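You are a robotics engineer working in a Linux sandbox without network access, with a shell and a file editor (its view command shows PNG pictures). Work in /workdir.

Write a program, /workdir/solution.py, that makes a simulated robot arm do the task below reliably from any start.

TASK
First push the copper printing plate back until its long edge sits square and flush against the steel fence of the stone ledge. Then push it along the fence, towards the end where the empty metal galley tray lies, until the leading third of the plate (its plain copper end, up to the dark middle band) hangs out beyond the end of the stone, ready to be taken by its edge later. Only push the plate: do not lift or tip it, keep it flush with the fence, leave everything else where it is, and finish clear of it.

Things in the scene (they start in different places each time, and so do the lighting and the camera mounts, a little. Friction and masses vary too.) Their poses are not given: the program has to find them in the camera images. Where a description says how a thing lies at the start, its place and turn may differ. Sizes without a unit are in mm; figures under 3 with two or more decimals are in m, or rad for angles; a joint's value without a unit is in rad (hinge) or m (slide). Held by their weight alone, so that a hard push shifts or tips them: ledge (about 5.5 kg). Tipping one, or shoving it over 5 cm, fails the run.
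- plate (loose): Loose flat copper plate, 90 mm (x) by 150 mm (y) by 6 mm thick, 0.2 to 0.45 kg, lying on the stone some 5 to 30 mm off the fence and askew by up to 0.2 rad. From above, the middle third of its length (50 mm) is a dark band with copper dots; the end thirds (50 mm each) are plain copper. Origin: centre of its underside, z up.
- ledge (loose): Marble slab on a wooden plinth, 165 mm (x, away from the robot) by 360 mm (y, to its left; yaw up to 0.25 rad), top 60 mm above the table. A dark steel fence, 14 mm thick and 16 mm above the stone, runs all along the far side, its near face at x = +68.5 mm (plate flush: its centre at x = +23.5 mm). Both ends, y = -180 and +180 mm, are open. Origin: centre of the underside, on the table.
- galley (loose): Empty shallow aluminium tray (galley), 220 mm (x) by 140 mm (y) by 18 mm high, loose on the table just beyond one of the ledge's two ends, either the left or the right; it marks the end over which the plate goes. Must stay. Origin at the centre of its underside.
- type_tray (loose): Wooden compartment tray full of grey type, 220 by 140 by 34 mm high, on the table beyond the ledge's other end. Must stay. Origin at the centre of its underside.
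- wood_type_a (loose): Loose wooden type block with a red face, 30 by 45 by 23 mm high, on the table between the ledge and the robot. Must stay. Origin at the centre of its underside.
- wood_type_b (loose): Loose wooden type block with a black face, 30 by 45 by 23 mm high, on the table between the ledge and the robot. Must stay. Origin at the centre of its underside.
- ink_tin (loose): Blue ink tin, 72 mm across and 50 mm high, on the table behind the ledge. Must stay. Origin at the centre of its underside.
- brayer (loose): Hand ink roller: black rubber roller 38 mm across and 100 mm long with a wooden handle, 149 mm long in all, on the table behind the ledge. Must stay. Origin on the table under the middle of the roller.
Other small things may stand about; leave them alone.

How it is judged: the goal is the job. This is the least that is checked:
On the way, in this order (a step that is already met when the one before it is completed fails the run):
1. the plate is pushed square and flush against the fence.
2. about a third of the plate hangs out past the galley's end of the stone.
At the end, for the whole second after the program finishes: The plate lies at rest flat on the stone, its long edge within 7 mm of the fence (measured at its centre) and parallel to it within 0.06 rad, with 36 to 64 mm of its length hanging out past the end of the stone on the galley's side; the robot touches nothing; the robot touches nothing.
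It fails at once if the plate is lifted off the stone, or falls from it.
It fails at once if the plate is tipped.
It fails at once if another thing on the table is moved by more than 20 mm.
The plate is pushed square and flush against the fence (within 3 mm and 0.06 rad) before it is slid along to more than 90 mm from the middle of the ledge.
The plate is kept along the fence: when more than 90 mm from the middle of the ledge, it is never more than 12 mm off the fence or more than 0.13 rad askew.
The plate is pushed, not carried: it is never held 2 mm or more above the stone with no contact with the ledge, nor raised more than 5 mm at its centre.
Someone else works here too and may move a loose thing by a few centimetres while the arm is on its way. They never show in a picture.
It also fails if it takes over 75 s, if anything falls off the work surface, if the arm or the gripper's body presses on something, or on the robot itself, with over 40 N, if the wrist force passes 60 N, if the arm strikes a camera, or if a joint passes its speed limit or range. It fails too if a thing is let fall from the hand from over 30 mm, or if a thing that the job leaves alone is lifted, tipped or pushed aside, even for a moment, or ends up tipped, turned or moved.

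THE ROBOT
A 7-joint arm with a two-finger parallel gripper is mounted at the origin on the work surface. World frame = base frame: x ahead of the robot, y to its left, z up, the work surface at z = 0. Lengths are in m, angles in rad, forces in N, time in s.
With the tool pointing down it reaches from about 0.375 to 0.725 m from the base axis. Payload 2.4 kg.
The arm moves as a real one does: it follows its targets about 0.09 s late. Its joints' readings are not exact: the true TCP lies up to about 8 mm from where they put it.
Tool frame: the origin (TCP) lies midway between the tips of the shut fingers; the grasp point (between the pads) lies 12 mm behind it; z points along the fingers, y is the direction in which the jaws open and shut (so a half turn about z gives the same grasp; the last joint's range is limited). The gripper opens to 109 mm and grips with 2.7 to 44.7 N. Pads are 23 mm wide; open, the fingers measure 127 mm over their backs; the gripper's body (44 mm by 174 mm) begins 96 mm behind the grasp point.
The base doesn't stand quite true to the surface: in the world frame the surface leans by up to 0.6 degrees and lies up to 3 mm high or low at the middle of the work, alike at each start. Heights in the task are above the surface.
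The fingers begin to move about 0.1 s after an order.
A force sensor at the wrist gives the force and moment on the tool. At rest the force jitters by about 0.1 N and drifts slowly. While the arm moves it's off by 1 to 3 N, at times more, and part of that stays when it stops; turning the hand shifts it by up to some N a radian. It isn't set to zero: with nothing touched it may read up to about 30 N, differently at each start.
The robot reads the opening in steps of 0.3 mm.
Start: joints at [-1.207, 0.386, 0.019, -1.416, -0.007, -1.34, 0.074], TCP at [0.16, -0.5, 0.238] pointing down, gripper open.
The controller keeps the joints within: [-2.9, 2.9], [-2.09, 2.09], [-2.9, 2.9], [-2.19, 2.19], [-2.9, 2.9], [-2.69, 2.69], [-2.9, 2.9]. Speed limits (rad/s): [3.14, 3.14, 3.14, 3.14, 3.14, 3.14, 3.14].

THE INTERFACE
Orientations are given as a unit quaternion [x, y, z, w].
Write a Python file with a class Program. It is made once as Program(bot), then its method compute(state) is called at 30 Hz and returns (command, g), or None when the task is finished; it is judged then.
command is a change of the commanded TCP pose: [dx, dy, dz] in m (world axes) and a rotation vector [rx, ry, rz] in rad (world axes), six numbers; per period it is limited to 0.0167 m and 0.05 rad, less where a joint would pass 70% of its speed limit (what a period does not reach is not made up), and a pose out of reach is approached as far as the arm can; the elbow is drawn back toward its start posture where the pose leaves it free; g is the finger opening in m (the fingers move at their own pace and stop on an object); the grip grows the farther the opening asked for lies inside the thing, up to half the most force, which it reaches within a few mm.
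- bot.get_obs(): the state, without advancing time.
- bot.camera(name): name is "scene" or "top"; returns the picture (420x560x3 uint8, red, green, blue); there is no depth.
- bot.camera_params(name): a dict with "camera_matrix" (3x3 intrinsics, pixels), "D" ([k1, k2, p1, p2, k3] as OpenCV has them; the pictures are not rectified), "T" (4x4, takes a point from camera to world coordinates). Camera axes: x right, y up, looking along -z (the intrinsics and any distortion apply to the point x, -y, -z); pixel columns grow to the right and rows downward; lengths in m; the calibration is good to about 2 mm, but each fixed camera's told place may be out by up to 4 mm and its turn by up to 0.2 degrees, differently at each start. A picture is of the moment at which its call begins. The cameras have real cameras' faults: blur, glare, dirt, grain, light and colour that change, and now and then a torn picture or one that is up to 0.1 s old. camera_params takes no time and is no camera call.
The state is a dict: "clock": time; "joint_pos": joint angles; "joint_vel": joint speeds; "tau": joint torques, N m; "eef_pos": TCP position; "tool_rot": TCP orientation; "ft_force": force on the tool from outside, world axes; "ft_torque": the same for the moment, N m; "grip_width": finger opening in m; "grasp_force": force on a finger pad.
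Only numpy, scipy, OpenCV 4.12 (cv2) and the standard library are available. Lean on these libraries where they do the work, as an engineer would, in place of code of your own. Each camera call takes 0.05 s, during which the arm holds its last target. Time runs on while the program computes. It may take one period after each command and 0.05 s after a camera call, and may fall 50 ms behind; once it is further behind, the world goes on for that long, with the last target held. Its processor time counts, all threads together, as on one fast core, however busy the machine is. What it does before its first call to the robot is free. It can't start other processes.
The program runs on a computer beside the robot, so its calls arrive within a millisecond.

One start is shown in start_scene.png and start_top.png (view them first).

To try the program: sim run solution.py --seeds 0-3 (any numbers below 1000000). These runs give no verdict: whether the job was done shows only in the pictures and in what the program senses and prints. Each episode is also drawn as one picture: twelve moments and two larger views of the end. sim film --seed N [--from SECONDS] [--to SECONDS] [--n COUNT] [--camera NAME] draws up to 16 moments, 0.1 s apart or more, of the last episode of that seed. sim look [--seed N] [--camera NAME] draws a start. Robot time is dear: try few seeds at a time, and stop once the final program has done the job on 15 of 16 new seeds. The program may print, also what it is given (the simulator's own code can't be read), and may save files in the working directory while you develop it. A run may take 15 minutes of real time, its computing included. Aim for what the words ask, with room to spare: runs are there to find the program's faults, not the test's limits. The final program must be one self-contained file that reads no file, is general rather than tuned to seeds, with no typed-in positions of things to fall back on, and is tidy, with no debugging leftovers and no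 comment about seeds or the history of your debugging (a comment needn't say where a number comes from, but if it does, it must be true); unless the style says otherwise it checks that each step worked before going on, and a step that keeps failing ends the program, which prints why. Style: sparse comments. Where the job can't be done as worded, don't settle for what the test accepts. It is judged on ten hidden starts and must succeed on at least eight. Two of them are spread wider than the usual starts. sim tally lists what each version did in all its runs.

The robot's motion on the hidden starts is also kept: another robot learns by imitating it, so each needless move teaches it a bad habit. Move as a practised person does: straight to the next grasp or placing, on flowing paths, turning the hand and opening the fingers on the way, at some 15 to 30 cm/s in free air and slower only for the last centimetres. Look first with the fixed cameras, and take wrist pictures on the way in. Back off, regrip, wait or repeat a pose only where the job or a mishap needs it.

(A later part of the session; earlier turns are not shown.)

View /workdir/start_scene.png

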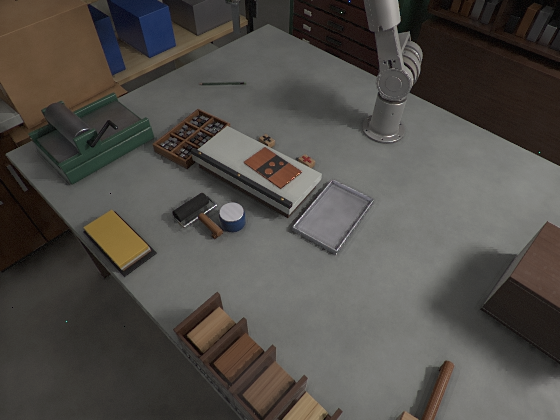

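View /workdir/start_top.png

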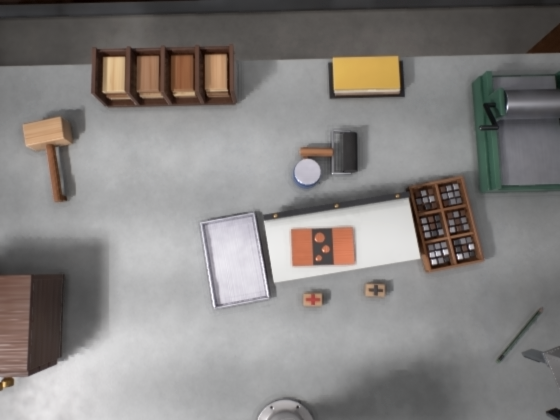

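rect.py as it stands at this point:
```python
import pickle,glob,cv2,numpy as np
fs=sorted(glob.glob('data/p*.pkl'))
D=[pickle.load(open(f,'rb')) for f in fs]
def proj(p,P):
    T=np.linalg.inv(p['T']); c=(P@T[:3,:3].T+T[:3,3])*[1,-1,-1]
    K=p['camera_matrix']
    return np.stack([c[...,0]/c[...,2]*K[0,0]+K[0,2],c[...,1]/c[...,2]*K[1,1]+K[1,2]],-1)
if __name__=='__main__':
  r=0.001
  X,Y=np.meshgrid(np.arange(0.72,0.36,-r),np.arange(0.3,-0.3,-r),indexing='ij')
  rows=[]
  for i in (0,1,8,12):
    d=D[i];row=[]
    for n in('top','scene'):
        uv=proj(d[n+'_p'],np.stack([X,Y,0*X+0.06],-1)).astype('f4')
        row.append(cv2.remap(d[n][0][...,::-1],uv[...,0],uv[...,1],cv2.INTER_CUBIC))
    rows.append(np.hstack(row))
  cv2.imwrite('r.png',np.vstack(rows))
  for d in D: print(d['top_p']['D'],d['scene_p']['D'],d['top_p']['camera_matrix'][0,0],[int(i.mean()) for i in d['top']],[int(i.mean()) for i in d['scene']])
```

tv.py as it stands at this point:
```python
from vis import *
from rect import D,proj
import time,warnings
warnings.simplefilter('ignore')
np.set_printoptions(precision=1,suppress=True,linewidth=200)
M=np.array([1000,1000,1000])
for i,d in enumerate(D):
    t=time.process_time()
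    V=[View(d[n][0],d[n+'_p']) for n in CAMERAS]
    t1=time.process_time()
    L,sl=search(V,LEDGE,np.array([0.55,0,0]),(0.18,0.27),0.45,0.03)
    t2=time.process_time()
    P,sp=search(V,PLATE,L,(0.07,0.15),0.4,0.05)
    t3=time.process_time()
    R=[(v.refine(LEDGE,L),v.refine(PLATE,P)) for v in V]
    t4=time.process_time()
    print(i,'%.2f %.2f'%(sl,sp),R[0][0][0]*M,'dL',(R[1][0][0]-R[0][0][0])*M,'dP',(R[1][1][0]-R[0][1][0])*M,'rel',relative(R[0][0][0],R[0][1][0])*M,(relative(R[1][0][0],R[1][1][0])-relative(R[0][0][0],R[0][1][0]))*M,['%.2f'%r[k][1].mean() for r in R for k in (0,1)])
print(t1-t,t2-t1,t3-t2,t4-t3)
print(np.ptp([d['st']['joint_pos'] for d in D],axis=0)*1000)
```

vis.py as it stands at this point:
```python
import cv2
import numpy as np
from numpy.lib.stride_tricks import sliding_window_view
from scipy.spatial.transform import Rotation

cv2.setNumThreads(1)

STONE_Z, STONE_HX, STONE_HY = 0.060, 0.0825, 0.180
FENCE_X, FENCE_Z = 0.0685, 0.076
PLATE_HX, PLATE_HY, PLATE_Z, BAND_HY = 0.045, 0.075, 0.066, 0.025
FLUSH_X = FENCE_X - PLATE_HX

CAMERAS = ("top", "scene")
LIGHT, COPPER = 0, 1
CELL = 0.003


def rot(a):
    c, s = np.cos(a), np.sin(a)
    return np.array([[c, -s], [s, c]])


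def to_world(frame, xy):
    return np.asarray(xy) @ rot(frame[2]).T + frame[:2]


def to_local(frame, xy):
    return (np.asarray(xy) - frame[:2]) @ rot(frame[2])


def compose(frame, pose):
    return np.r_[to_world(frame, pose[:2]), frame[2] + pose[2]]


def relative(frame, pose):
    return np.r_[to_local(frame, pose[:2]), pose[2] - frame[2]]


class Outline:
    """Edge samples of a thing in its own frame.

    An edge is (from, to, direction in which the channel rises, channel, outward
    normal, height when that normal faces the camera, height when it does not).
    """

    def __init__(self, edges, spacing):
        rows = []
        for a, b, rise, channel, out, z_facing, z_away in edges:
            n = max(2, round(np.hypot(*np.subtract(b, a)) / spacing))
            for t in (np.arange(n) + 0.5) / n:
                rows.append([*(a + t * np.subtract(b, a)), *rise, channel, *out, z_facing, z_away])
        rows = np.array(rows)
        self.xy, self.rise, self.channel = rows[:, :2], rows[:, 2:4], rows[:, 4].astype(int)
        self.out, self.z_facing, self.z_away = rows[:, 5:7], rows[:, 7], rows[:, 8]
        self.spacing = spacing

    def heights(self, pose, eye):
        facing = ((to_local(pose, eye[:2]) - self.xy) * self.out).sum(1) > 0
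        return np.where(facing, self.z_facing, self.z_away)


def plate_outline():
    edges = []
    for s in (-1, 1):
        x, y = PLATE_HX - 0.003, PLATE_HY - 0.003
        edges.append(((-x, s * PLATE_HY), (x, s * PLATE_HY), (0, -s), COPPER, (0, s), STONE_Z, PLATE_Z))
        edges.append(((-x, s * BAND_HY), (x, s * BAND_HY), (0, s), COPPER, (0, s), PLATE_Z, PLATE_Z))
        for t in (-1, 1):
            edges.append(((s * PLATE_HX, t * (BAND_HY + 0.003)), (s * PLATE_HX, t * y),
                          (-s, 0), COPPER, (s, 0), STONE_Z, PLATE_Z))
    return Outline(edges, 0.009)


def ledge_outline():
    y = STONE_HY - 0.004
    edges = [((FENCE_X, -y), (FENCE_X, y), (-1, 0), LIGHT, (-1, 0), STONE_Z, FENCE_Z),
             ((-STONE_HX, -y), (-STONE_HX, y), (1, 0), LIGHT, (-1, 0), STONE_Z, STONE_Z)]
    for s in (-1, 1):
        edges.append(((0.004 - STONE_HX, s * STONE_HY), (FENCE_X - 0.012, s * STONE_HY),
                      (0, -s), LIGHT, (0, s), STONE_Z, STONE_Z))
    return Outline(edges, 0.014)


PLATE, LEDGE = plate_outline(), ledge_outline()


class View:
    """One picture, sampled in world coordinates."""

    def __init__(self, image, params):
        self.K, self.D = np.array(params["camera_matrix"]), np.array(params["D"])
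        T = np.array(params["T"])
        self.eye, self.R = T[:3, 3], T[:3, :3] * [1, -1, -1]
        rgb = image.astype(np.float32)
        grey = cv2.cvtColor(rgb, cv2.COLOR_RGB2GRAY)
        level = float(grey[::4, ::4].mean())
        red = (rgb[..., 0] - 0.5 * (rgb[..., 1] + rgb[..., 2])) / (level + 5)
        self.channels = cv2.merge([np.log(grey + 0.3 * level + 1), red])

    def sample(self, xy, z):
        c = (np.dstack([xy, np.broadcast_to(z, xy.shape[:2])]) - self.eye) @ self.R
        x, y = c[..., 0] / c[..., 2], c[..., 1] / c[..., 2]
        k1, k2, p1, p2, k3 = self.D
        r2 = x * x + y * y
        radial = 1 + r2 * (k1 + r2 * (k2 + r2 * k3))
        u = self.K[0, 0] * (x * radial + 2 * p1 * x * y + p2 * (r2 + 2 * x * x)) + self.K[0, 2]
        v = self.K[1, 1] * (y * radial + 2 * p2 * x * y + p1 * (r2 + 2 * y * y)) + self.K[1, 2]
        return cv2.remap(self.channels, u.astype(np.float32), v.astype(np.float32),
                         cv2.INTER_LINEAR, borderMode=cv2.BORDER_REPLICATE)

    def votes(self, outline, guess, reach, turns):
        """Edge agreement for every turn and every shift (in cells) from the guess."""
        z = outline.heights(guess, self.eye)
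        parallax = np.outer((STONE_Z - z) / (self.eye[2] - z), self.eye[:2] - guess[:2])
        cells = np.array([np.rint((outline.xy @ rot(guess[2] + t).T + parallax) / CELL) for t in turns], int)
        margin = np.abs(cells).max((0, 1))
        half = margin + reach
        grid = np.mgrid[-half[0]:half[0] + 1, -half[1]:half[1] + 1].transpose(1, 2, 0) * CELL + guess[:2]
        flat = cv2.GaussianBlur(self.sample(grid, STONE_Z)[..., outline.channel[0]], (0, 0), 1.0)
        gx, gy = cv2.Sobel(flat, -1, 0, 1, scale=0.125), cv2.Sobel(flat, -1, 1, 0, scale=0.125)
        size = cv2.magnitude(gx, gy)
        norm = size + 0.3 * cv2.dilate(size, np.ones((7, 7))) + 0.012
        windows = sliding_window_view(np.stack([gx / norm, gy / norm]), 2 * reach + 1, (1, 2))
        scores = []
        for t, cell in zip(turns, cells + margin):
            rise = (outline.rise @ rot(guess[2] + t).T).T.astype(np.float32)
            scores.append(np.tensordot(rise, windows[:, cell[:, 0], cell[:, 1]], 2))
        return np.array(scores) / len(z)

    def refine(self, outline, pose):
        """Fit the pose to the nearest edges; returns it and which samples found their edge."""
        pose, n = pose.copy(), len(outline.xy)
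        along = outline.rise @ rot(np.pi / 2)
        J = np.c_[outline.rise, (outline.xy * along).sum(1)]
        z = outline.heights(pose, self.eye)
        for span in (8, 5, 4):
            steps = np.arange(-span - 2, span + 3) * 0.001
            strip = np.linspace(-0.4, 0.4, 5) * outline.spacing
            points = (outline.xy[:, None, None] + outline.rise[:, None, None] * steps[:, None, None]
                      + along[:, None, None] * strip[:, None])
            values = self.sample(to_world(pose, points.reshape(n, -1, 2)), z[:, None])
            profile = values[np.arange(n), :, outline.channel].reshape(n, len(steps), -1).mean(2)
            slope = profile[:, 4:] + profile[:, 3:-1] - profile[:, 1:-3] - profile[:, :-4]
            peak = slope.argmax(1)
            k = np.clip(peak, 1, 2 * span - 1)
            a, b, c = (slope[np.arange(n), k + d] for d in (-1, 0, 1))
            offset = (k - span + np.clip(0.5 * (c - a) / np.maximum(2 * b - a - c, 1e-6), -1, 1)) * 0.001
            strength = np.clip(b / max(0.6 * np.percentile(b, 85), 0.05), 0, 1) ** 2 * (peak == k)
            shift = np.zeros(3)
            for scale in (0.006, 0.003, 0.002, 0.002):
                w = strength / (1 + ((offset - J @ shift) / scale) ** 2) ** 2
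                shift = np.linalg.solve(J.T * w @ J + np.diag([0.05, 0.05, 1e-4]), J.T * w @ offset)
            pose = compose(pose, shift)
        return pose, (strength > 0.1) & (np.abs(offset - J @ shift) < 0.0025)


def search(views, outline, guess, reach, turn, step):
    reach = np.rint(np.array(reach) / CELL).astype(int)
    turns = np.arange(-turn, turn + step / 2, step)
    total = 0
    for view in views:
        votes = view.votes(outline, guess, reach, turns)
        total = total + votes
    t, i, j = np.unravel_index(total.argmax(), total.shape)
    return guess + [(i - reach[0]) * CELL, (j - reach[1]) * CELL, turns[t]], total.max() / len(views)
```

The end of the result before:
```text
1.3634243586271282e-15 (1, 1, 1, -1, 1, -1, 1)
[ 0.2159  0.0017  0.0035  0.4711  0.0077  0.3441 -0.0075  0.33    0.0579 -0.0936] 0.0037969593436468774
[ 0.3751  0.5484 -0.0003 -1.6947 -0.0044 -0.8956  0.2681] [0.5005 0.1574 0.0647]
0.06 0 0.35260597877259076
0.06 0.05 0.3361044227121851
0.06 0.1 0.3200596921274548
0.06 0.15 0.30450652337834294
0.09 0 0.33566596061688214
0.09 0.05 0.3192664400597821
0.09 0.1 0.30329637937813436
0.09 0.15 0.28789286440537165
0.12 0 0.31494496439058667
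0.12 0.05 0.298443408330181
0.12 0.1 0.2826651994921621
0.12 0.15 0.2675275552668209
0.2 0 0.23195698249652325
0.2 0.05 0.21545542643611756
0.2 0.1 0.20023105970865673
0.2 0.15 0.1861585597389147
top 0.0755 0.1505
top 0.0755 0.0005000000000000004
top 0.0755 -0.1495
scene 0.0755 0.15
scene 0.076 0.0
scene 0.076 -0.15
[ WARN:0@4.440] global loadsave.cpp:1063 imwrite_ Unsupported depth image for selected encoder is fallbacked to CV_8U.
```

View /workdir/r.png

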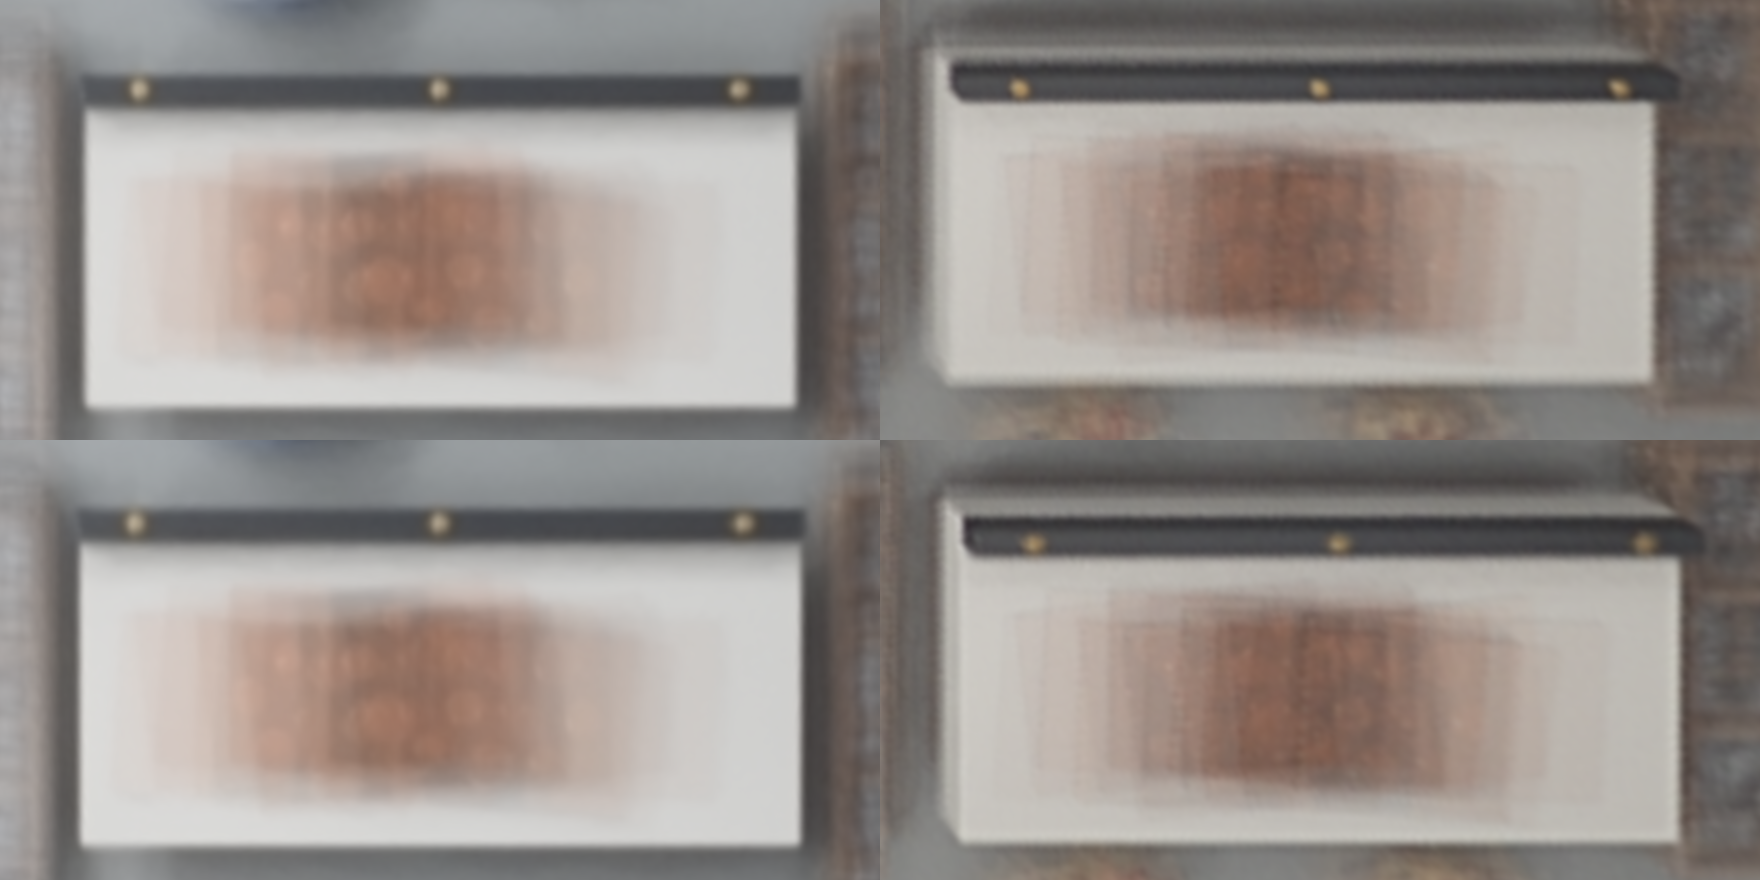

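```bash
cd /workdir; cat > solution.py <<'E'
"""Push the copper plate flush to the fence, then along it until a third overhangs."""
from collections import deque

import cv2
import numpy as np
from scipy.interpolate import BPoly
from scipy.spatial.transform import Rotation

cv2.setNumThreads(1)

# Sizes in m. Planar poses are (x, y, yaw).
STONE_Z, STONE_HX, STONE_HY = 0.060, 0.0825, 0.180
FENCE_X, FENCE_Z = 0.0685, 0.076
SCREW_X, SCREW_YS, SCREW_R = 0.0755, (-0.150, 0.0, 0.150), 0.0045
PLATE_HX, PLATE_HY, PLATE_Z, BAND_HY = 0.045, 0.075, 0.066, 0.025
FLUSH_X = FENCE_X - PLATE_HX
GOAL_Y = STONE_HY - BAND_HY

CAMERAS = ("top", "scene")
LIGHT, COPPER = 0, 1
CELL = 0.003

DT = 1 / 30
FINGER_HX, FINGER_THICK = 0.0115, 0.009
SPREAD, SHUT = 0.060, 0.001
INNER_REACH, OUTER_REACH, HAND_LENGTH = 0.375, 0.725, 0.33
FREE_SPEED, HOP_SPEED, PUSH_SPEED, FEEL_SPEED, ACCEL = 0.28, 0.16, 0.09, 0.016, 0.5
CLEARANCE, SKIM = 0.012, 0.002
TOUCH_FORCE, FENCE_FORCE, JAM_FORCE = 3.0, 7.0, 12.0
UP = np.array([0.0, 0.0, 1.0])
TRIES, TIME_LIMIT = 4, 62.0


class Failure(Exception):
    pass


def rot(a):
    c, s = np.cos(a), np.sin(a)
    return np.array([[c, -s], [s, c]])


def to_world(frame, xy):
    return np.asarray(xy) @ rot(frame[2]).T + frame[:2]


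def to_local(frame, xy):
    return (np.asarray(xy) - frame[:2]) @ rot(frame[2])


def compose(frame, pose):
    return np.r_[to_world(frame, pose[:2]), frame[2] + pose[2]]


def relative(frame, pose):
    return np.r_[to_local(frame, pose[:2]), pose[2] - frame[2]]


class Outline:
    """Edge samples of a thing in its own frame, on one picture channel.

    An edge is (from, to, direction in which the channel rises, outward normal,
    height when that normal faces the camera, height when it does not).
    """

    def __init__(self, channel, edges, spacing):
        rows = []
        for a, b, *rest in edges:
            span = np.subtract(b, a)
            n = max(2, round(np.hypot(*span) / spacing))
            rows += [np.hstack([a + span * (k + 0.5) / n, np.hypot(*span) / n, *rest]) for k in range(n)]
        rows = np.array(rows)
        self.channel = channel
        self.xy, self.length, self.rise, self.out = rows[:, :2], rows[:, 2], rows[:, 3:5], rows[:, 5:7]
        self.z_facing, self.z_away = rows[:, 7], rows[:, 8]
        self.along = self.rise @ rot(np.pi / 2)
        self.jacobian = np.c_[self.rise, (self.xy * self.along).sum(1)]

    def heights(self, pose, eye):
        facing = ((to_local(pose, eye[:2]) - self.xy) * self.out).sum(1) > 0
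        return np.where(facing, self.z_facing, self.z_away)


def plate_outline():
    edges = []
    x, y = PLATE_HX - 0.003, PLATE_HY - 0.003
    for s in (-1, 1):
        edges.append(((-x, s * PLATE_HY), (x, s * PLATE_HY), (0, -s), (0, s), STONE_Z, PLATE_Z))
        edges.append(((-x, s * BAND_HY), (x, s * BAND_HY), (0, s), (0, s), PLATE_Z, PLATE_Z))
        for t in (-1, 1):
            edges.append(((s * PLATE_HX, t * (BAND_HY + 0.003)), (s * PLATE_HX, t * y),
                          (-s, 0), (s, 0), STONE_Z, PLATE_Z))
    return Outline(COPPER, edges, 0.009)


def ledge_outline():
    y = STONE_HY - 0.004
    edges = [((FENCE_X, -y), (FENCE_X, y), (-1, 0), (-1, 0), STONE_Z, FENCE_Z),
             ((-STONE_HX, -y), (-STONE_HX, y), (1, 0), (-1, 0), STONE_Z, STONE_Z)]
    for s in (-1, 1):
        # An end face turned to the camera is as pale as the top, so its edge shows lower down.
        edges.append(((0.004 - STONE_HX, s * STONE_HY), (FENCE_X - 0.012, s * STONE_HY),
                      (0, -s), (0, s), STONE_Z - 0.018, STONE_Z))
        for screw in SCREW_YS:
            edges.append(((SCREW_X - 0.002, screw + s * SCREW_R), (SCREW_X + 0.002, screw + s * SCREW_R),
                          (0, -s), (0, s), FENCE_Z, FENCE_Z))
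    return Outline(LIGHT, edges, 0.016)


PLATE, LEDGE = plate_outline(), ledge_outline()


class View:
    """One picture, sampled in world coordinates."""

    def __init__(self, image, params, shift):
        self.K, self.D = np.array(params["camera_matrix"]), np.array(params["D"])
        T = np.array(params["T"])
        self.eye, self.R = T[:3, 3] + np.r_[shift, 0], T[:3, :3] * [1, -1, -1]
        rgb = image.astype(np.float32)
        grey = cv2.cvtColor(rgb, cv2.COLOR_RGB2GRAY)
        level = float(grey[::4, ::4].mean())
        redness = (rgb[..., 0] - 0.5 * (rgb[..., 1] + rgb[..., 2])) / (level + 5)
        self.channels = {LIGHT: np.log(grey + 0.3 * level + 1), COPPER: redness}

    def sample(self, channel, xy, z):
        c = (np.dstack([xy, np.broadcast_to(z, xy.shape[:2])]) - self.eye) @ self.R
        x, y = c[..., 0] / c[..., 2], c[..., 1] / c[..., 2]
        k1, k2, p1, p2, k3 = self.D
        r2 = x * x + y * y
        radial = 1 + r2 * (k1 + r2 * (k2 + r2 * k3))
        u = self.K[0, 0] * (x * radial + 2 * p1 * x * y + p2 * (r2 + 2 * x * x)) + self.K[0, 2]
        v = self.K[1, 1] * (y * radial + 2 * p2 * x * y + p1 * (r2 + 2 * y * y)) + self.K[1, 2]
        return cv2.remap(self.channels[channel], u.astype(np.float32), v.astype(np.float32),
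                         cv2.INTER_LINEAR, borderMode=cv2.BORDER_REPLICATE)

    def votes(self, outline, guess, reach, turns):
        """Edge agreement for every turn and every shift (in cells) from the guess."""
        z = outline.heights(guess, self.eye)
        parallax = np.outer((STONE_Z - z) / (self.eye[2] - z), self.eye[:2] - guess[:2])
        cells = np.rint([(outline.xy @ rot(guess[2] + t).T + parallax) / CELL for t in turns]).astype(int)
        margin = np.abs(cells).max((0, 1))
        nx, ny = margin + reach
        grid = np.mgrid[-nx:nx + 1, -ny:ny + 1].transpose(1, 2, 0) * CELL + guess[:2]
        flat = cv2.GaussianBlur(self.sample(outline.channel, grid, STONE_Z), (0, 0), 1.0)
        gx, gy = cv2.Sobel(flat, -1, 0, 1, scale=0.125), cv2.Sobel(flat, -1, 1, 0, scale=0.125)
        size = cv2.magnitude(gx, gy)
        norm = size + 0.3 * cv2.dilate(size, np.ones((7, 7))) + 0.012
        gx, gy = gx / norm, gy / norm
        h, w = 2 * reach + 1
        rises = [tuple(r) for r in outline.rise.tolist()]
        scores = np.zeros((len(turns), h, w), np.float32)
        for score, turn, cell in zip(scores, turns, cells + margin):
            directions = {r: rot(guess[2] + turn) @ r for r in set(rises)}
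            slopes = {r: cv2.addWeighted(gx, d[0], gy, d[1], 0) for r, d in directions.items()}
            for r, (i, j) in zip(rises, cell.tolist()):
                score += slopes[r][i:i + h, j:j + w]
        return scores / len(z)

    def edges(self, outline, pose, span, ledge):
        """Offset to the strongest edge within span mm of each sample, and its weight."""
        n = len(outline.xy)
        z = outline.heights(pose, self.eye)
        steps = np.arange(-span - 2, span + 3) * 0.001
        strip = np.outer(outline.length, np.linspace(-0.4, 0.4, 5))
        points = (outline.xy[:, None, None] + outline.rise[:, None, None] * steps[:, None, None]
                  + outline.along[:, None, None] * strip[:, None, :, None])
        values = self.sample(outline.channel, to_world(pose, points.reshape(n, -1, 2)), z[:, None])
        profile = values.reshape(n, len(steps), -1).mean(2)
        slope = profile[:, 4:] + profile[:, 3:-1] - profile[:, 1:-3] - profile[:, :-4]
        peak = slope.argmax(1)
        k = np.clip(peak, 1, 2 * span - 1)
        a, b, c = (slope[np.arange(n), k + d] for d in (-1, 0, 1))
        offset = (k - span + np.clip(0.5 * (c - a) / np.maximum(2 * b - a - c, 1e-6), -1, 1)) * 0.001
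        weight = np.clip(b / max(0.6 * np.percentile(b, 85), 0.1), 0, 1) ** 2 * (peak == k)
        if ledge is not None:
            x = to_local(ledge, to_world(pose, outline.xy))[:, 0]
            run = (to_local(ledge, self.eye[:2])[0] - x) / (self.eye[2] - z)
            weight[(run > 0) & (x + run * (FENCE_Z - z) > FENCE_X)] = 0
        return offset, weight


def search(views, outline, guess, reach, turn, step):
    reach = np.rint(np.array(reach) / CELL).astype(int)
    turns = np.arange(-turn, turn + step / 2, step)
    total = sum(view.votes(outline, guess, reach, turns) for view in views)
    t, i, j = np.unravel_index(total.argmax(), total.shape)
    return guess + [(i - reach[0]) * CELL, (j - reach[1]) * CELL, turns[t]]


def fit(views, outline, pose, ledge=None):
    """Refine a pose, leaving out what the ledge's fence hides; also gives the share of the outline seen."""
    J = np.tile(outline.jacobian, (len(views), 1))
    for span in (8, 5, 4):
        offset, weight = np.hstack([view.edges(outline, pose, span, ledge) for view in views])
        shift = np.zeros(3)
        for scale in (0.006, 0.003, 0.002, 0.002):
            w = weight / (1 + ((offset - J @ shift) / scale) ** 2) ** 2
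            shift = np.linalg.solve(J.T * w @ J + np.diag([0.05, 0.05, 1e-4]), J.T * w @ offset)
        pose = compose(pose, shift)
    found = (weight > 0.15) & (np.abs(offset - J @ shift) < 0.002)
    return pose, found.reshape(len(views), -1).any(0).mean()


class Scene:
    """The ledge, the plate and the galley's side, from the two fixed cameras."""

    def __init__(self, bot):
        self.bot = bot
        self.shifts = np.zeros((len(CAMERAS), 2))
        self.ledge = self.plate = self.side = None

    def views(self):
        return [View(self.bot.camera(name), self.bot.camera_params(name), shift)
                for name, shift in zip(CAMERAS, self.shifts)]

    def survey(self, need_both):
        views = self.views()
        middle = np.array([(INNER_REACH + OUTER_REACH) / 2, 0, 0])
        ledge = search(views, LEDGE, middle, (0.21, 0.30), 0.48, 0.03)
        plate = search(views, PLATE, ledge, (0.09, 0.15), 0.45, 0.05)
        good, ledges, plates = [], [], []
        for k, view in enumerate(views):
            own_ledge, ledge_seen = fit([view], LEDGE, search([view], LEDGE, ledge, (0.018, 0.018), 0.03, 0.015))
            own_plate = search([view], PLATE, plate, (0.018, 0.018), 0.05, 0.025)
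            own_plate, plate_seen = fit([view], PLATE, own_plate, own_ledge)
            if ledge_seen > 0.55 and plate_seen > 0.6:
                good.append(k)
                ledges.append(own_ledge)
                plates.append(own_plate)
        if not good:
            return False
        spread = np.ptp([relative(*pair) for pair in zip(ledges, plates)], axis=0)
        if need_both and (len(good) < len(views) or (spread > [0.006, 0.006, 0.03]).any()):
            return False
        ledge, plate = np.mean(ledges, 0), np.mean(plates, 0)

        # The type tray is red-brown wood and the galley is grey.
        patch = np.mgrid[-0.09:0.09:0.005, STONE_HY + 0.04:STONE_HY + 0.15:0.005].transpose(1, 2, 0)
        wood = [sum(views[k].sample(COPPER, to_world(ledge, patch * [1, s]), 0.025).std() for k in good)
                for s in (1, -1)]
        if max(wood) < 1.3 * min(wood):
            return False
        self.side = 1 if wood[0] < wood[1] else -1
        self.ledge, self.plate = ledge, plate
        self.shifts[good] += (plate - plates)[:, :2]
        return True

    def update(self, expected=None):
        """Find the ledge and plate again, partly hidden by the arm and perhaps moved."""
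        views = self.views()
        ledge, ledge_seen = fit(views, LEDGE, search(views, LEDGE, self.ledge, (0.06, 0.06), 0.18, 0.03))
        guess = self.plate if expected is None else compose(ledge, expected)
        plate, plate_seen = fit(views, PLATE, search(views, PLATE, guess, (0.06, 0.06), 0.35, 0.05), ledge)
        if ledge_seen < 0.45 or plate_seen < 0.45:
            return False
        self.ledge, self.plate = ledge, plate
        return True

    def placing(self):
        return relative(self.ledge, self.plate)

    def flush(self):
        x, _, yaw = self.placing()
        return FLUSH_X - x < 0.003 and abs(yaw) < 0.035

    def shortfall(self):
        return GOAL_Y - self.side * self.placing()[1]


def lean_at(xy):
    """Close to the base the hand leans outwards, to keep the elbow off its limit."""
    return float(np.clip((INNER_REACH - np.hypot(*xy[:2])) / HAND_LENGTH, 0, 0.25))


def hand(yaw, lean=0.0):
    return Rotation.from_euler("xyz", [np.pi, lean, yaw])


class Program:
    def __init__(self, bot):
        self.bot = bot
        self.scene = Scene(bot)
        self.forces = deque(maxlen=5)
        self.state = self.target = self.attitude = self.stone_z = None
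        self.speed = 0.0
        self.opening = bot.get_obs()["grip_width"]
        self.clearance = CLEARANCE
        self.steps = self.job()

    def compute(self, state):
        self.state = state
        self.forces.append(state["ft_force"])
        return next(self.steps, None)

    def command(self, target, attitude):
        delta = np.r_[target - self.target, (attitude * self.attitude.inv()).as_rotvec()]
        self.target, self.attitude = target, attitude
        return delta, self.opening

    def glide(self, points, speed, end_speed=0.0, attitude=None, guard=None):
        """Follow the Bezier curve through points; True if the guard, given the change of force, stops it."""
        path = BPoly(np.array([self.target, *points])[:, None], [0, 1])(np.linspace(0, 1, 100))
        arc = np.r_[0, np.linalg.norm(np.diff(path, axis=0), axis=1).cumsum()]
        start = self.attitude
        turn = np.zeros(3) if attitude is None else (attitude * start.inv()).as_rotvec()
        speed = min(speed, 0.7 * arc[-1] / max(np.linalg.norm(turn), 1e-9))
        rest = np.median(self.forces, 0)
        s = 0.0
        while s < arc[-1]:
            braking = np.sqrt(end_speed ** 2 + 2 * ACCEL * max(arc[-1] - s - self.speed * DT, 0))
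            self.speed = max(min(self.speed + ACCEL * DT, speed, braking), 0.01)
            s = min(s + self.speed * DT, arc[-1])
            u = s / arc[-1]
            yield self.command(np.array([np.interp(s, arc, axis) for axis in path.T]),
                               Rotation.from_rotvec(turn * u * u * (3 - 2 * u)) * start)
            if guard and guard(self.state["ft_force"] - rest):
                self.speed = 0.0
                yield self.command(np.array(self.state["eef_pos"]), self.attitude)
                return True
        self.speed = end_speed
        return False

    def look(self, expected=None):
        for _ in range(2):
            if self.scene.update(expected):
                return True
            yield self.command(self.target, self.attitude)
        return False

    def rise(self, height):
        """Ease off the plate and lift the hand to a height above the stone."""
        away = self.target[:2] - self.scene.plate[:2]
        xy = self.target[:2] + 0.008 * away / np.hypot(*away)
        top = np.r_[xy, max(STONE_Z + height, self.target[2])]
        yield from self.glide([np.r_[xy, self.target[2] + 0.003], top], HOP_SPEED)

    def landing(self):
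        """Where the fingers go down, before the middle of the plate's near edge."""
        return to_world(self.scene.plate, (-PLATE_HX - FINGER_HX - self.clearance, 0))

    def approach(self):
        self.opening = SPREAD
        above = np.r_[self.landing(), STONE_Z + 0.05]
        middle = (self.target + above) / 2
        middle[:2] *= (np.hypot(*self.target[:2]) + np.hypot(*above[:2])) / 2 / np.hypot(*middle[:2])
        middle[2] = self.target[2]
        yield from self.glide([middle, np.r_[above[:2], max(middle[2] - 0.04, above[2])], above],
                              FREE_SPEED, 0.04, hand(self.scene.plate[2], lean_at(above)))
        yield from self.look()

    def square(self):
        """Push the plate to the fence with two spread fingers; returns what went wrong, if anything."""
        scene = self.scene
        self.opening = SPREAD
        spot = self.landing()
        lean = lean_at(spot)
        low = np.r_[spot, STONE_Z + 0.009]
        over = np.r_[spot, max(self.target[2] - 0.01, STONE_Z + 0.03)]
        if (yield from self.glide([over, over, low], HOP_SPEED, FEEL_SPEED, hand(scene.plate[2], lean),
                                  lambda f: f[2] > JAM_FORCE)):
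            return "the fingers met something on the way down"

        # The plate is thinner than the arm is accurate, so the stone's height is felt.
        if not (yield from self.glide([low - 0.021 * UP], FEEL_SPEED, guard=lambda f: f[2] > TOUCH_FORCE)):
            self.clearance = max(self.clearance - 0.005, 0.004)
            return "the fingers found no stone in front of the plate"
        self.stone_z = self.target[2] - FINGER_HX * lean
        z = self.target[2] + SKIM
        yield self.command(np.r_[spot, z], self.attitude)
        yield from self.look()
        if (np.abs(to_local(scene.plate, spot) - to_local(scene.plate, self.landing())) > [0.006, 0.015]).any():
            return "the plate moved before the fingers were down"
        for _ in range(2):
            yield self.command(self.target, self.attitude)

        flush = np.array([FLUSH_X, scene.placing()[1], 0])
        inward = np.r_[rot(scene.ledge[2])[:, 0], 0]
        contact = np.r_[to_world(scene.ledge, flush[:2] - (PLATE_HX + FINGER_HX, 0)), z]
        rest = np.median(self.forces, 0)

        def pressed(_):
            return (rest - self.state["ft_force"]) @ inward > FENCE_FORCE

        near = contact - min(0.008, (contact - self.target) @ inward / 2) * inward
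        stopped = yield from self.glide([near], 0.05, FEEL_SPEED, hand(scene.ledge[2], lean), pressed)
        if not stopped:
            stopped = yield from self.glide([contact + 0.014 * inward], FEEL_SPEED, guard=pressed)
        yield self.command(self.target - 0.002 * inward, self.attitude)
        if not (yield from self.look(flush)):
            return "the plate is hidden after the push to the fence"
        if not (stopped and scene.flush()):
            self.clearance = min(self.clearance + 0.003, 0.018)
            return "the plate did not come flush with the fence"
        return None

    def slide(self):
        """Push the plate along the fence with the shut fingers; returns what went wrong, if anything."""
        scene = self.scene
        self.opening = SHUT
        way = scene.side * np.sign(scene.shortfall())
        reach = PLATE_HY + FINGER_THICK + SHUT / 2
        # Pushing on the half away from the fence steers the plate's leading end into the fence.
        lane = FLUSH_X - 0.012
        start_y = scene.placing()[1] - way * (reach + self.clearance)
        spot = to_world(scene.ledge, (lane, start_y))
        lean = lean_at(spot)
        z = self.stone_z + SKIM + FINGER_HX * lean

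        def point(y):
            return np.r_[to_world(scene.ledge, (lane + 0.012 * abs(y - start_y), y)), z]

        def jammed(f):
            return np.linalg.norm(f) > JAM_FORCE

        lift = np.r_[self.target[:2] - 0.006 * rot(scene.ledge[2])[:, 0], z + 0.035]
        over = np.r_[spot, z + 0.035]
        if (yield from self.glide([lift, lift, over, over, np.r_[spot, z + 0.008]], HOP_SPEED, 0.03,
                                  hand(scene.ledge[2], lean), jammed)):
            return "the fingers met something on the way to the plate's end"
        if (yield from self.glide([point(start_y)], 0.03, guard=lambda f: f[2] > 2 * TOUCH_FORCE)):
            self.clearance = min(self.clearance + 0.003, 0.018)
            return "the fingers came down on something at the plate's end"

        end_y = scene.side * GOAL_Y - way * reach
        meet_y = start_y + way * self.clearance
        check_y = end_y - way * 0.018
        if way * (check_y - meet_y) > 0.015:
            if ((yield from self.glide([point(meet_y + way * 0.005)], 0.035, 0.035, guard=jammed))
                    or (yield from self.glide([point(check_y)], PUSH_SPEED, 0.02, guard=jammed))):
                return "the plate jammed along the fence"
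            # Seeing the plate against the fingers cancels the offset between cameras and arm.
            if scene.update(np.array([FLUSH_X, check_y + way * reach, 0])):
                if not scene.flush() or abs(scene.placing()[1] - check_y - way * reach) > 0.02:
                    return "the plate did not follow the fingers along the fence"
                here = to_local(scene.ledge, self.bot.get_obs()["eef_pos"][:2])[1]
                end_y = here + way * max(way * scene.side * scene.shortfall(), 0.002)
        if (yield from self.glide([point(end_y)], 0.04, guard=jammed)):
            return "the plate jammed along the fence"
        scene.plate = compose(scene.ledge, np.array([FLUSH_X, scene.side * GOAL_Y, 0]))
        return None

    def survey(self):
        for attempt in range(12):
            found = self.scene.survey(need_both=attempt < 2)
            yield np.zeros(6), self.opening
            if found:
                self.target = np.array(self.state["eef_pos"])
                self.attitude = Rotation.from_quat(self.state["tool_rot"])
                return
        raise Failure("the ledge, plate and galley cannot be made out in the pictures")

    def work(self):
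        scene = self.scene
        yield from self.survey()
        yield from self.approach()
        squared, setbacks = False, 0
        while True:
            if squared:
                trouble = yield from self.slide()
            else:
                trouble = yield from self.square()
                squared = trouble is None
                if squared:
                    continue
            yield from self.rise(0.05 if trouble else 0.08)
            if not (yield from self.look()):
                trouble = "the plate cannot be seen"
            elif squared and scene.flush() and abs(scene.shortfall()) < 0.007:
                print(f"Done: the plate is flush and overhangs by {(2 * BAND_HY - scene.shortfall()) * 1000:.0f} mm.")
                return
            trouble = trouble or "the plate did not end up in place"
            squared = squared and scene.flush()
            setbacks += 1
            if setbacks > TRIES or self.state["clock"] > TIME_LIMIT:
                raise Failure(trouble)
            print(f"Trying again: {trouble}.")

    def job(self):
        try:
            yield from self.work()
        except Failure as reason:
            print(f"Stopped: {reason}.")
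E
cat > tv.py <<'E'
from solution import *
import solution
from rect import D,proj
import time
np.set_printoptions(precision=1,suppress=True,linewidth=200)
class Bot:
    def __init__(s,d,k):s.d=d;s.k=k
    def camera(s,n):return s.d[n][s.k]
    def camera_params(s,n):return s.d[n+'_p']
f0=solution.fit;seen=[]
def f(*a,**k):
    r=f0(*a,**k);seen.append(r);return r
solution.fit=f
for i,d in enumerate(D):
  for k in range(4):
    seen.clear()
    S=Scene(Bot(d,k));t=time.process_time();ok=S.survey(True);t1=time.process_time()
    if not ok: print(i,k,'FAIL',[(p*1000,round(s,2)) for p,s in seen]);continue
    a=S.placing();S.bot.k=(k+1)%4;S.update();t2=time.process_time()
    V=S.views()
    patch = np.mgrid[-0.09:0.09:0.005, STONE_HY + 0.04:STONE_HY + 0.15:0.005].transpose(1, 2, 0)
    wood=[[v.sample(COPPER, to_world(S.ledge, patch * [1, s]), 0.025) for s in (S.side,-S.side)] for v in V]
    if k==0 or np.abs(a-S.placing())[:2].max()>0.0015:print(i,k,S.side,a*1000,S.placing()*1000,(relative(seen[2][0],seen[3][0])-relative(seen[0][0],seen[1][0]))*1000,np.array([s for p,s in seen])*100,np.std(wood,(2,3)).ravel()*100,np.mean(wood,(2,3)).ravel()*100,'%.2f %.3f'%(t1-t,t2-t1))
E
OMP_NUM_THREADS=1 python3 tv.py
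```

```text
0 0 1 [ -17.2  -37.3 -147.9] [ -17.1  -37.1 -145. ] [-1.1 -1.  -2.6] [ 79.2 100.   93.1  80.4 100.  100. ] [ 1.  12.1  0.5 13.8] [-16.7   8.   -5.2   9.5] 0.16 0.042
1 0 -1 [ -2.8  73.2 116.1] [ -3.   73.5 117.4] [-1.2 -0.8 -1.4] [ 98.6 100.  100.  100.  100.  100. ] [ 0.6 10.1  2.6 13.9] [-3.2 10.7  1.9 11. ] 0.10 0.026
2 0 1 [-16.5  21.7  91.1] [-16.7  21.6  93.6] [-0.5  0.7 -0.9] [100.  100.   87.5  98.2 100.  100. ] [ 0.9  9.9  1.  13.7] [ 3.3 17.6  6.1 18.5] 0.13 0.041
3 0 1 [-16.7  47.  -39. ] [-16.6  47.1 -37.7] [ 0.4  0.2 -3. ] [ 94.4 100.   88.9 100.  100.  100. ] [ 0.6  8.3  1.4 11.3] [-2.6 13.2  3.5 22.5] 0.11 0.028
4 0 -1 [ -3.   64.8 -63.4] [ -3.5  64.7 -66.3] [-1.5  0.1 -0.8] [ 80.6 100.   88.9  92.9 100.  100. ] [ 2.   9.7  3.1 15.3] [-19.7   2.3  -1.   19.2] 0.13 0.036
5 0 -1 [ -7.8 -32.1  90. ] [ -8.1 -32.3  93.6] [ 0.1 -1.   3.7] [ 98.6  96.4  97.2  98.2 100.  100. ] [ 1.3 13.   1.9 17.8] [-2.9 18.5 -1.  21.3] 0.10 0.024
6 0 1 [-11.5  18.9 119.9] [-12.1  18.8 117.8] [-2.2 -0.3  3.3] [100.  100.  100.   82.1 100.  100. ] [ 0.5 10.1  0.7 12.5] [-0.7 14.4 -2.  12.8] 0.11 0.028
7 0 -1 [-19.9 -20.4 -71.5] [-20.  -20.4 -70.3] [ 0.3 -0.1 -1. ] [ 70.8 100.   95.8  98.2 100.  100. ] [ 0.9 13.5  1.5 14.9] [-0.3 20.4  4.1 13.5] 0.14 0.043
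8 0 1 [ -6.1  -2.1 -95.6] [ -7.7  -2.2 -99. ] [-0.1  1.4 -6.1] [ 68.1  83.9  84.7 100.   98.6  96.4] [ 2.  17.4  0.6 15. ] [-8.5 18.4 -1.2 17.7] 0.13 0.035
8 1 1 [ -7.2  -2.  -99.2] [  -5.3   -2.1 -101. ] [ 2.2  1.2 -1. ] [ 62.5  87.5  84.7 100.   98.6  94.6] [ 1.7 17.3  0.5 15. ] [-8.5 18.3 -1.3 17.8] 0.09 0.024
9 0 1 [-10.2  -4.9  -0.6] [-11.6  -5.2   6.6] [-3.6 -0.8 -3.9] [ 79.2 100.   95.8  75.  100.  100. ] [ 0.4  9.1  1.2 13.3] [ 0.2 11.   6.6 18.4] 0.09 0.024
9 1 1 [-10.1  -4.9   0. ] [-11.7  -5.2   3.8] [-3.5 -0.8 -3.4] [ 80.6 100.   95.8  76.8 100.  100. ] [ 0.4  9.   1.2 13.3] [ 0.2 11.7  6.5 18.2] 0.10 0.025
10 0 1 [  1.1  31.  -26.9] [  1.1  31.  -26.7] [-0.8  0.  -1.2] [100.  100.  100.   76.8 100.  100. ] [ 0.4 10.7  0.8 14.5] [-2.3 14.1 -1.8 15.5] 0.14 0.034
11 0 -1 [ 1.8 31.4 18.7] [ 1.5 31.5 17.8] [-1.8 -0.2  1. ] [ 97.2 100.   88.9 100.  100.  100. ] [ 0.3 10.5  1.4 12.5] [ 0.4 14.6  2.1 11.6] 0.10 0.024
12 0 1 [ -4.8 -17.9 -44.7] [ -4.5 -18.1 -44.8] [-0.6 -1.1  2.1] [ 61.1  82.1 100.  100.  100.   96.4] [ 0.3  6.8  0.6 14.5] [-0.1  5.3  2.8 15.9] 0.10 0.024
12 1 1 [ -4.1 -17.7 -48.6] [ -5.6 -18.3 -38. ] [-2.  -1.3  9.3] [ 58.3  71.4 100.  100.  100.   98.2] [ 0.4  7.2  0.6 14.5] [-0.1  5.4  2.8 15.9] 0.10 0.027
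12 2 FAIL [(array([ 506.7,  156.8, -179.4]), np.float64(0.47)), (array([ 498.9,  140.9, -220.6]), np.float64(0.96)), (array([ 510.3,  156.8, -184.1]), np.float64(1.0)), (array([ 501.9,  139.6, -227.1]), np.float64(0.96))]
13 0 -1 [ -3.5  12.7 -23. ] [ -3.8  12.8 -22.8] [-1.9 -0.6  2.2] [ 80.6 100.   97.2  91.1 100.  100. ] [ 1.   9.3  1.3 14.9] [-6.3  9.1 -1.7 17.8] 0.10 0.027
14 0 1 [-14.2 -18.1 -83. ] [-13.9 -18.3 -83. ] [ 0.1 -0.8  5.5] [ 88.9 100.   98.6  71.4 100.  100. ] [ 1.1  8.9  2.6 12.4] [-10.9   7.7  -1.   14.5] 0.11 0.028
15 0 1 [ -2.2  41.9 139.4] [ -2.9  42.  143.9] [-2.  -2.  -4.7] [ 81.9 100.   93.1  94.6 100.  100. ] [ 0.2  9.8  0.6 10. ] [ 0.2 12.  -0.2  6.6] 0.11 0.026
16 0 1 [-16.6  85.9 -61.2] [-16.6  86.7 -62.8] [-1.5 -1.8  3.6] [ 87.5 100.   80.6  94.6 100.  100. ] [ 0.6 10.   0.7  8. ] [ 1.8 13.   0.2 -1.4] 0.11 0.030
17 0 1 [-12.9 -62.8 -43.4] [-13.  -62.8 -41.5] [-0.4  0.1 -7.8] [100.  100.   87.5  85.7 100.  100. ] [ 1.1  6.4  1.1 11. ] [-6.5  5.  -3.5 11.6] 0.10 0.027
```

```bash
cd /workdir; sed -i 's/max(wood) < 1.3 \* min(wood)/max(wood) < 2 * min(wood)/' solution.py
cat > hooks.py <<'E'

import pickle,time,sys
np.set_printoptions(precision=1,suppress=True,linewidth=200)
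_P,_fit,_upd=Program,fit,Scene.update
SEEN=[];PICS=[];LOG=[]
def fit(*a,**k):
    r=_fit(*a,**k);SEEN.append(r[1]);return r
def upd(s,expected=None):
    a,b=s.ledge,s.plate;SEEN.clear();t=s.bot.get_obs()['clock']
    ok=_upd(s,expected);o=s.bot.get_obs()
    PICS[-1]=PICS[-1]+(s.ledge,s.plate,s.shifts.copy())
    print('look %.2f-%.2f'%(t,o['clock']),ok,'seen',np.array(SEEN)*100,'dL',(s.ledge-a)*1e3,'dP',(s.plate-b)*1e3,'place',s.placing()*1e3,'tcp',np.r_[to_local(s.ledge,o['eef_pos'][:2]),o['eef_pos'][2]]*1e3)
    return ok
Scene.update=upd
class B:
    def __init__(s,b):s.b=b;s.get_obs=b.get_obs;s.camera_params=b.camera_params
    def camera(s,n):
        im=s.b.camera(n);PICS.append((n,im,s.b.camera_params(n)));return im
class Program(_P):
    def __init__(s,bot):super().__init__(B(bot))
    def survey(s):
        yield from super().survey()
        print('survey %.2f'%s.state['clock'],s.scene.side,s.scene.ledge*1e3,s.scene.placing()*1e3,s.target*1e3);s.L0=s.scene.ledge
    def compute(s,st):
        r=super().compute(st)
        LOG.append((st,s.target,s.scene.ledge))
        if r is None:
            f='/workdir/ex/r%d_%d.pkl'%(s.L0[0]*1e3,s.L0[1]*1e3)
            print('stone_z %.1f'%(s.stone_z*1e3),f);pickle.dump((LOG,PICS),open(f,'wb'))
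        return r
E
cat solution.py hooks.py > dev.py; sim run dev.py --seeds 0-2
```

```text
seed 0: ran (14.11 s, 0.07 s of it while the program computed)
  peaks (forces smoothed over 0.04 s; joint_speed as a share of its limit): {'wrist_N': 10.19, 'joint_speed': 0.16}
  printed:
    survey 0.21 -1 [575.   15.5 114.2] [ -2.7  73.5 116.7] [ 162.4 -498.8  235.9]
    look 3.27-3.38 True seen [ 87.5 100. ] dL [ 0.3 -0.1 -0.8] dP [ 0.  -0.1 -6.5] place [ -3.   73.5 111. ] tcp [-74.3  62.8 113.1]
    look 4.88-4.97 True seen [76.4 94.6] dL [ 0.1  0.  -0.3] dP [-0.5 -0.   4.4] place [ -3.6  73.4 115.7] tcp [-76.1  63.   60.3]
    look 6.71-6.81 True seen [86.1 87.5] dL [-0.4 -0.1  0.5] dP [  26.8    1.3 -117.2] place [23.7 71.7 -2. ] tcp [-36.3  71.8  64.7]
    look 11.28-11.38 True seen [81.9 85.7] dL [-0.4  0.6 -5.5] dP [  24.  -215.1    4.5] place [  24.3 -145.3    8.1] tcp [ 11.  -57.7  63.3]
    look 12.71-12.81 True seen [91.7 89.3] dL [ 0.3 -0.2  2.6] dP [ 1.1 -4.6 29. ] place [  23.4 -159.5   26.4] tcp [ 10.1 -59.4 142.2]
    Done: the plate is flush and overhangs by 55 mm.
    stone_z 58.8 /workdir/ex/r574_15.pkl
seed 1: ran (13.8 s, 0.07 s of it while the program computed)
  peaks (forces smoothed over 0.04 s; joint_speed as a share of its limit): {'wrist_N': 9.94, 'joint_speed': 0.18}
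  printed:
    survey 0.20 1 [471.   76.4 -45.4] [ -17.3  -37.3 -148. ] [ 162.4 -498.8  235.9]
    look 3.00-3.10 True seen [98.6 82.1] dL [ 0.4 -0.2 -0.1] dP [-0.5  0.   1.9] place [ -18.2  -37.2 -146. ] tcp [-88.6 -27.3 113.6]
    look 4.60-4.70 True seen [98.6 82.1] dL [-0.1 -0.   0.2] dP [ 0.1 -0.  -0.6] place [ -18.1  -37.2 -146.7] tcp [-91.3 -29.7  60.7]
    look 6.67-6.77 True seen [86.1 78.6] dL [-0.3  0.  -0.6] dP [ 41.8  -3.7 147.2] place [ 24.2 -39.    1.2] tcp [-37.  -39.8  64.8]
    look 10.87-10.97 True seen [80.6 78.6] dL [-0.1  0.1 -2.7] dP [  7.6 176.4   2.6] place [ 23.5 137.6   6.5] tcp [10.8 53.5 63.2]
    look 12.40-12.50 True seen [77.8 78.6] dL [ 0.3 -0.   0.5] dP [-0.3 -1.1 -8.2] place [ 23.  153.9  -8.7] tcp [  9.9  61.  142.2]
    Done: the plate is flush and overhangs by 49 mm.
    stone_z 58.6 /workdir/ex/r471_76.pkl
seed 2: ran (12.87 s, 0.17 s of it while the program computed)
  peaks (forces smoothed over 0.04 s; joint_speed as a share of its limit): {'wrist_N': 10.13, 'joint_speed': 0.17}
  printed:
    survey 0.23 -1 [ 549.4   82.4 -222. ] [ -7.8 -32.1  89.6] [ 162.4 -498.8  236. ]
    look 3.20-3.30 True seen [98.6 82.1] dL [ 0.1  0.1 -1.4] dP [-1.5  0.1 -0.8] place [ -9.3 -32.5  90.3] tcp [-78.6 -40.4 113.3]
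    look 4.80-4.90 True seen [86.1 82.1] dL [ 0.  -0.   0.3] dP [-0.   0.   4.3] place [ -9.3 -32.5  94.3] tcp [-82.3 -42.2  60.4]
    look 6.40-6.50 True seen [91.7 94.6] dL [-0.4  0.1 -1.9] dP [ 32.   -8.2 -94.9] place [ 24.2 -33.3   1.4] tcp [-40.6 -35.9  64.7]
    look 9.83-9.93 True seen [80.6 78.6] dL [-0.2  0.2 -1.2] dP [ -24.  -104.4   -9.4] place [  24.6 -140.6   -6.9] tcp [ 11.7 -57.8  63.3]
    look 11.40-11.50 True seen [86.1 85.7] dL [0.3 0.  2.4] dP [-0.6 -6.  14.6] place [  23.6 -161.1   12.2] tcp [  8.6 -65.7 142.3]
    Done: the plate is flush and overhangs by 56 mm.
    stone_z 58.8 /workdir/ex/r549_82.pkl
seed 0 drawn, picture: /workdir/pics/film_22_0.png
seed 1 drawn, picture: /workdir/pics/film_22_1.png
seed 2 drawn, picture: /workdir/pics/film_22_2.png
3 run
```

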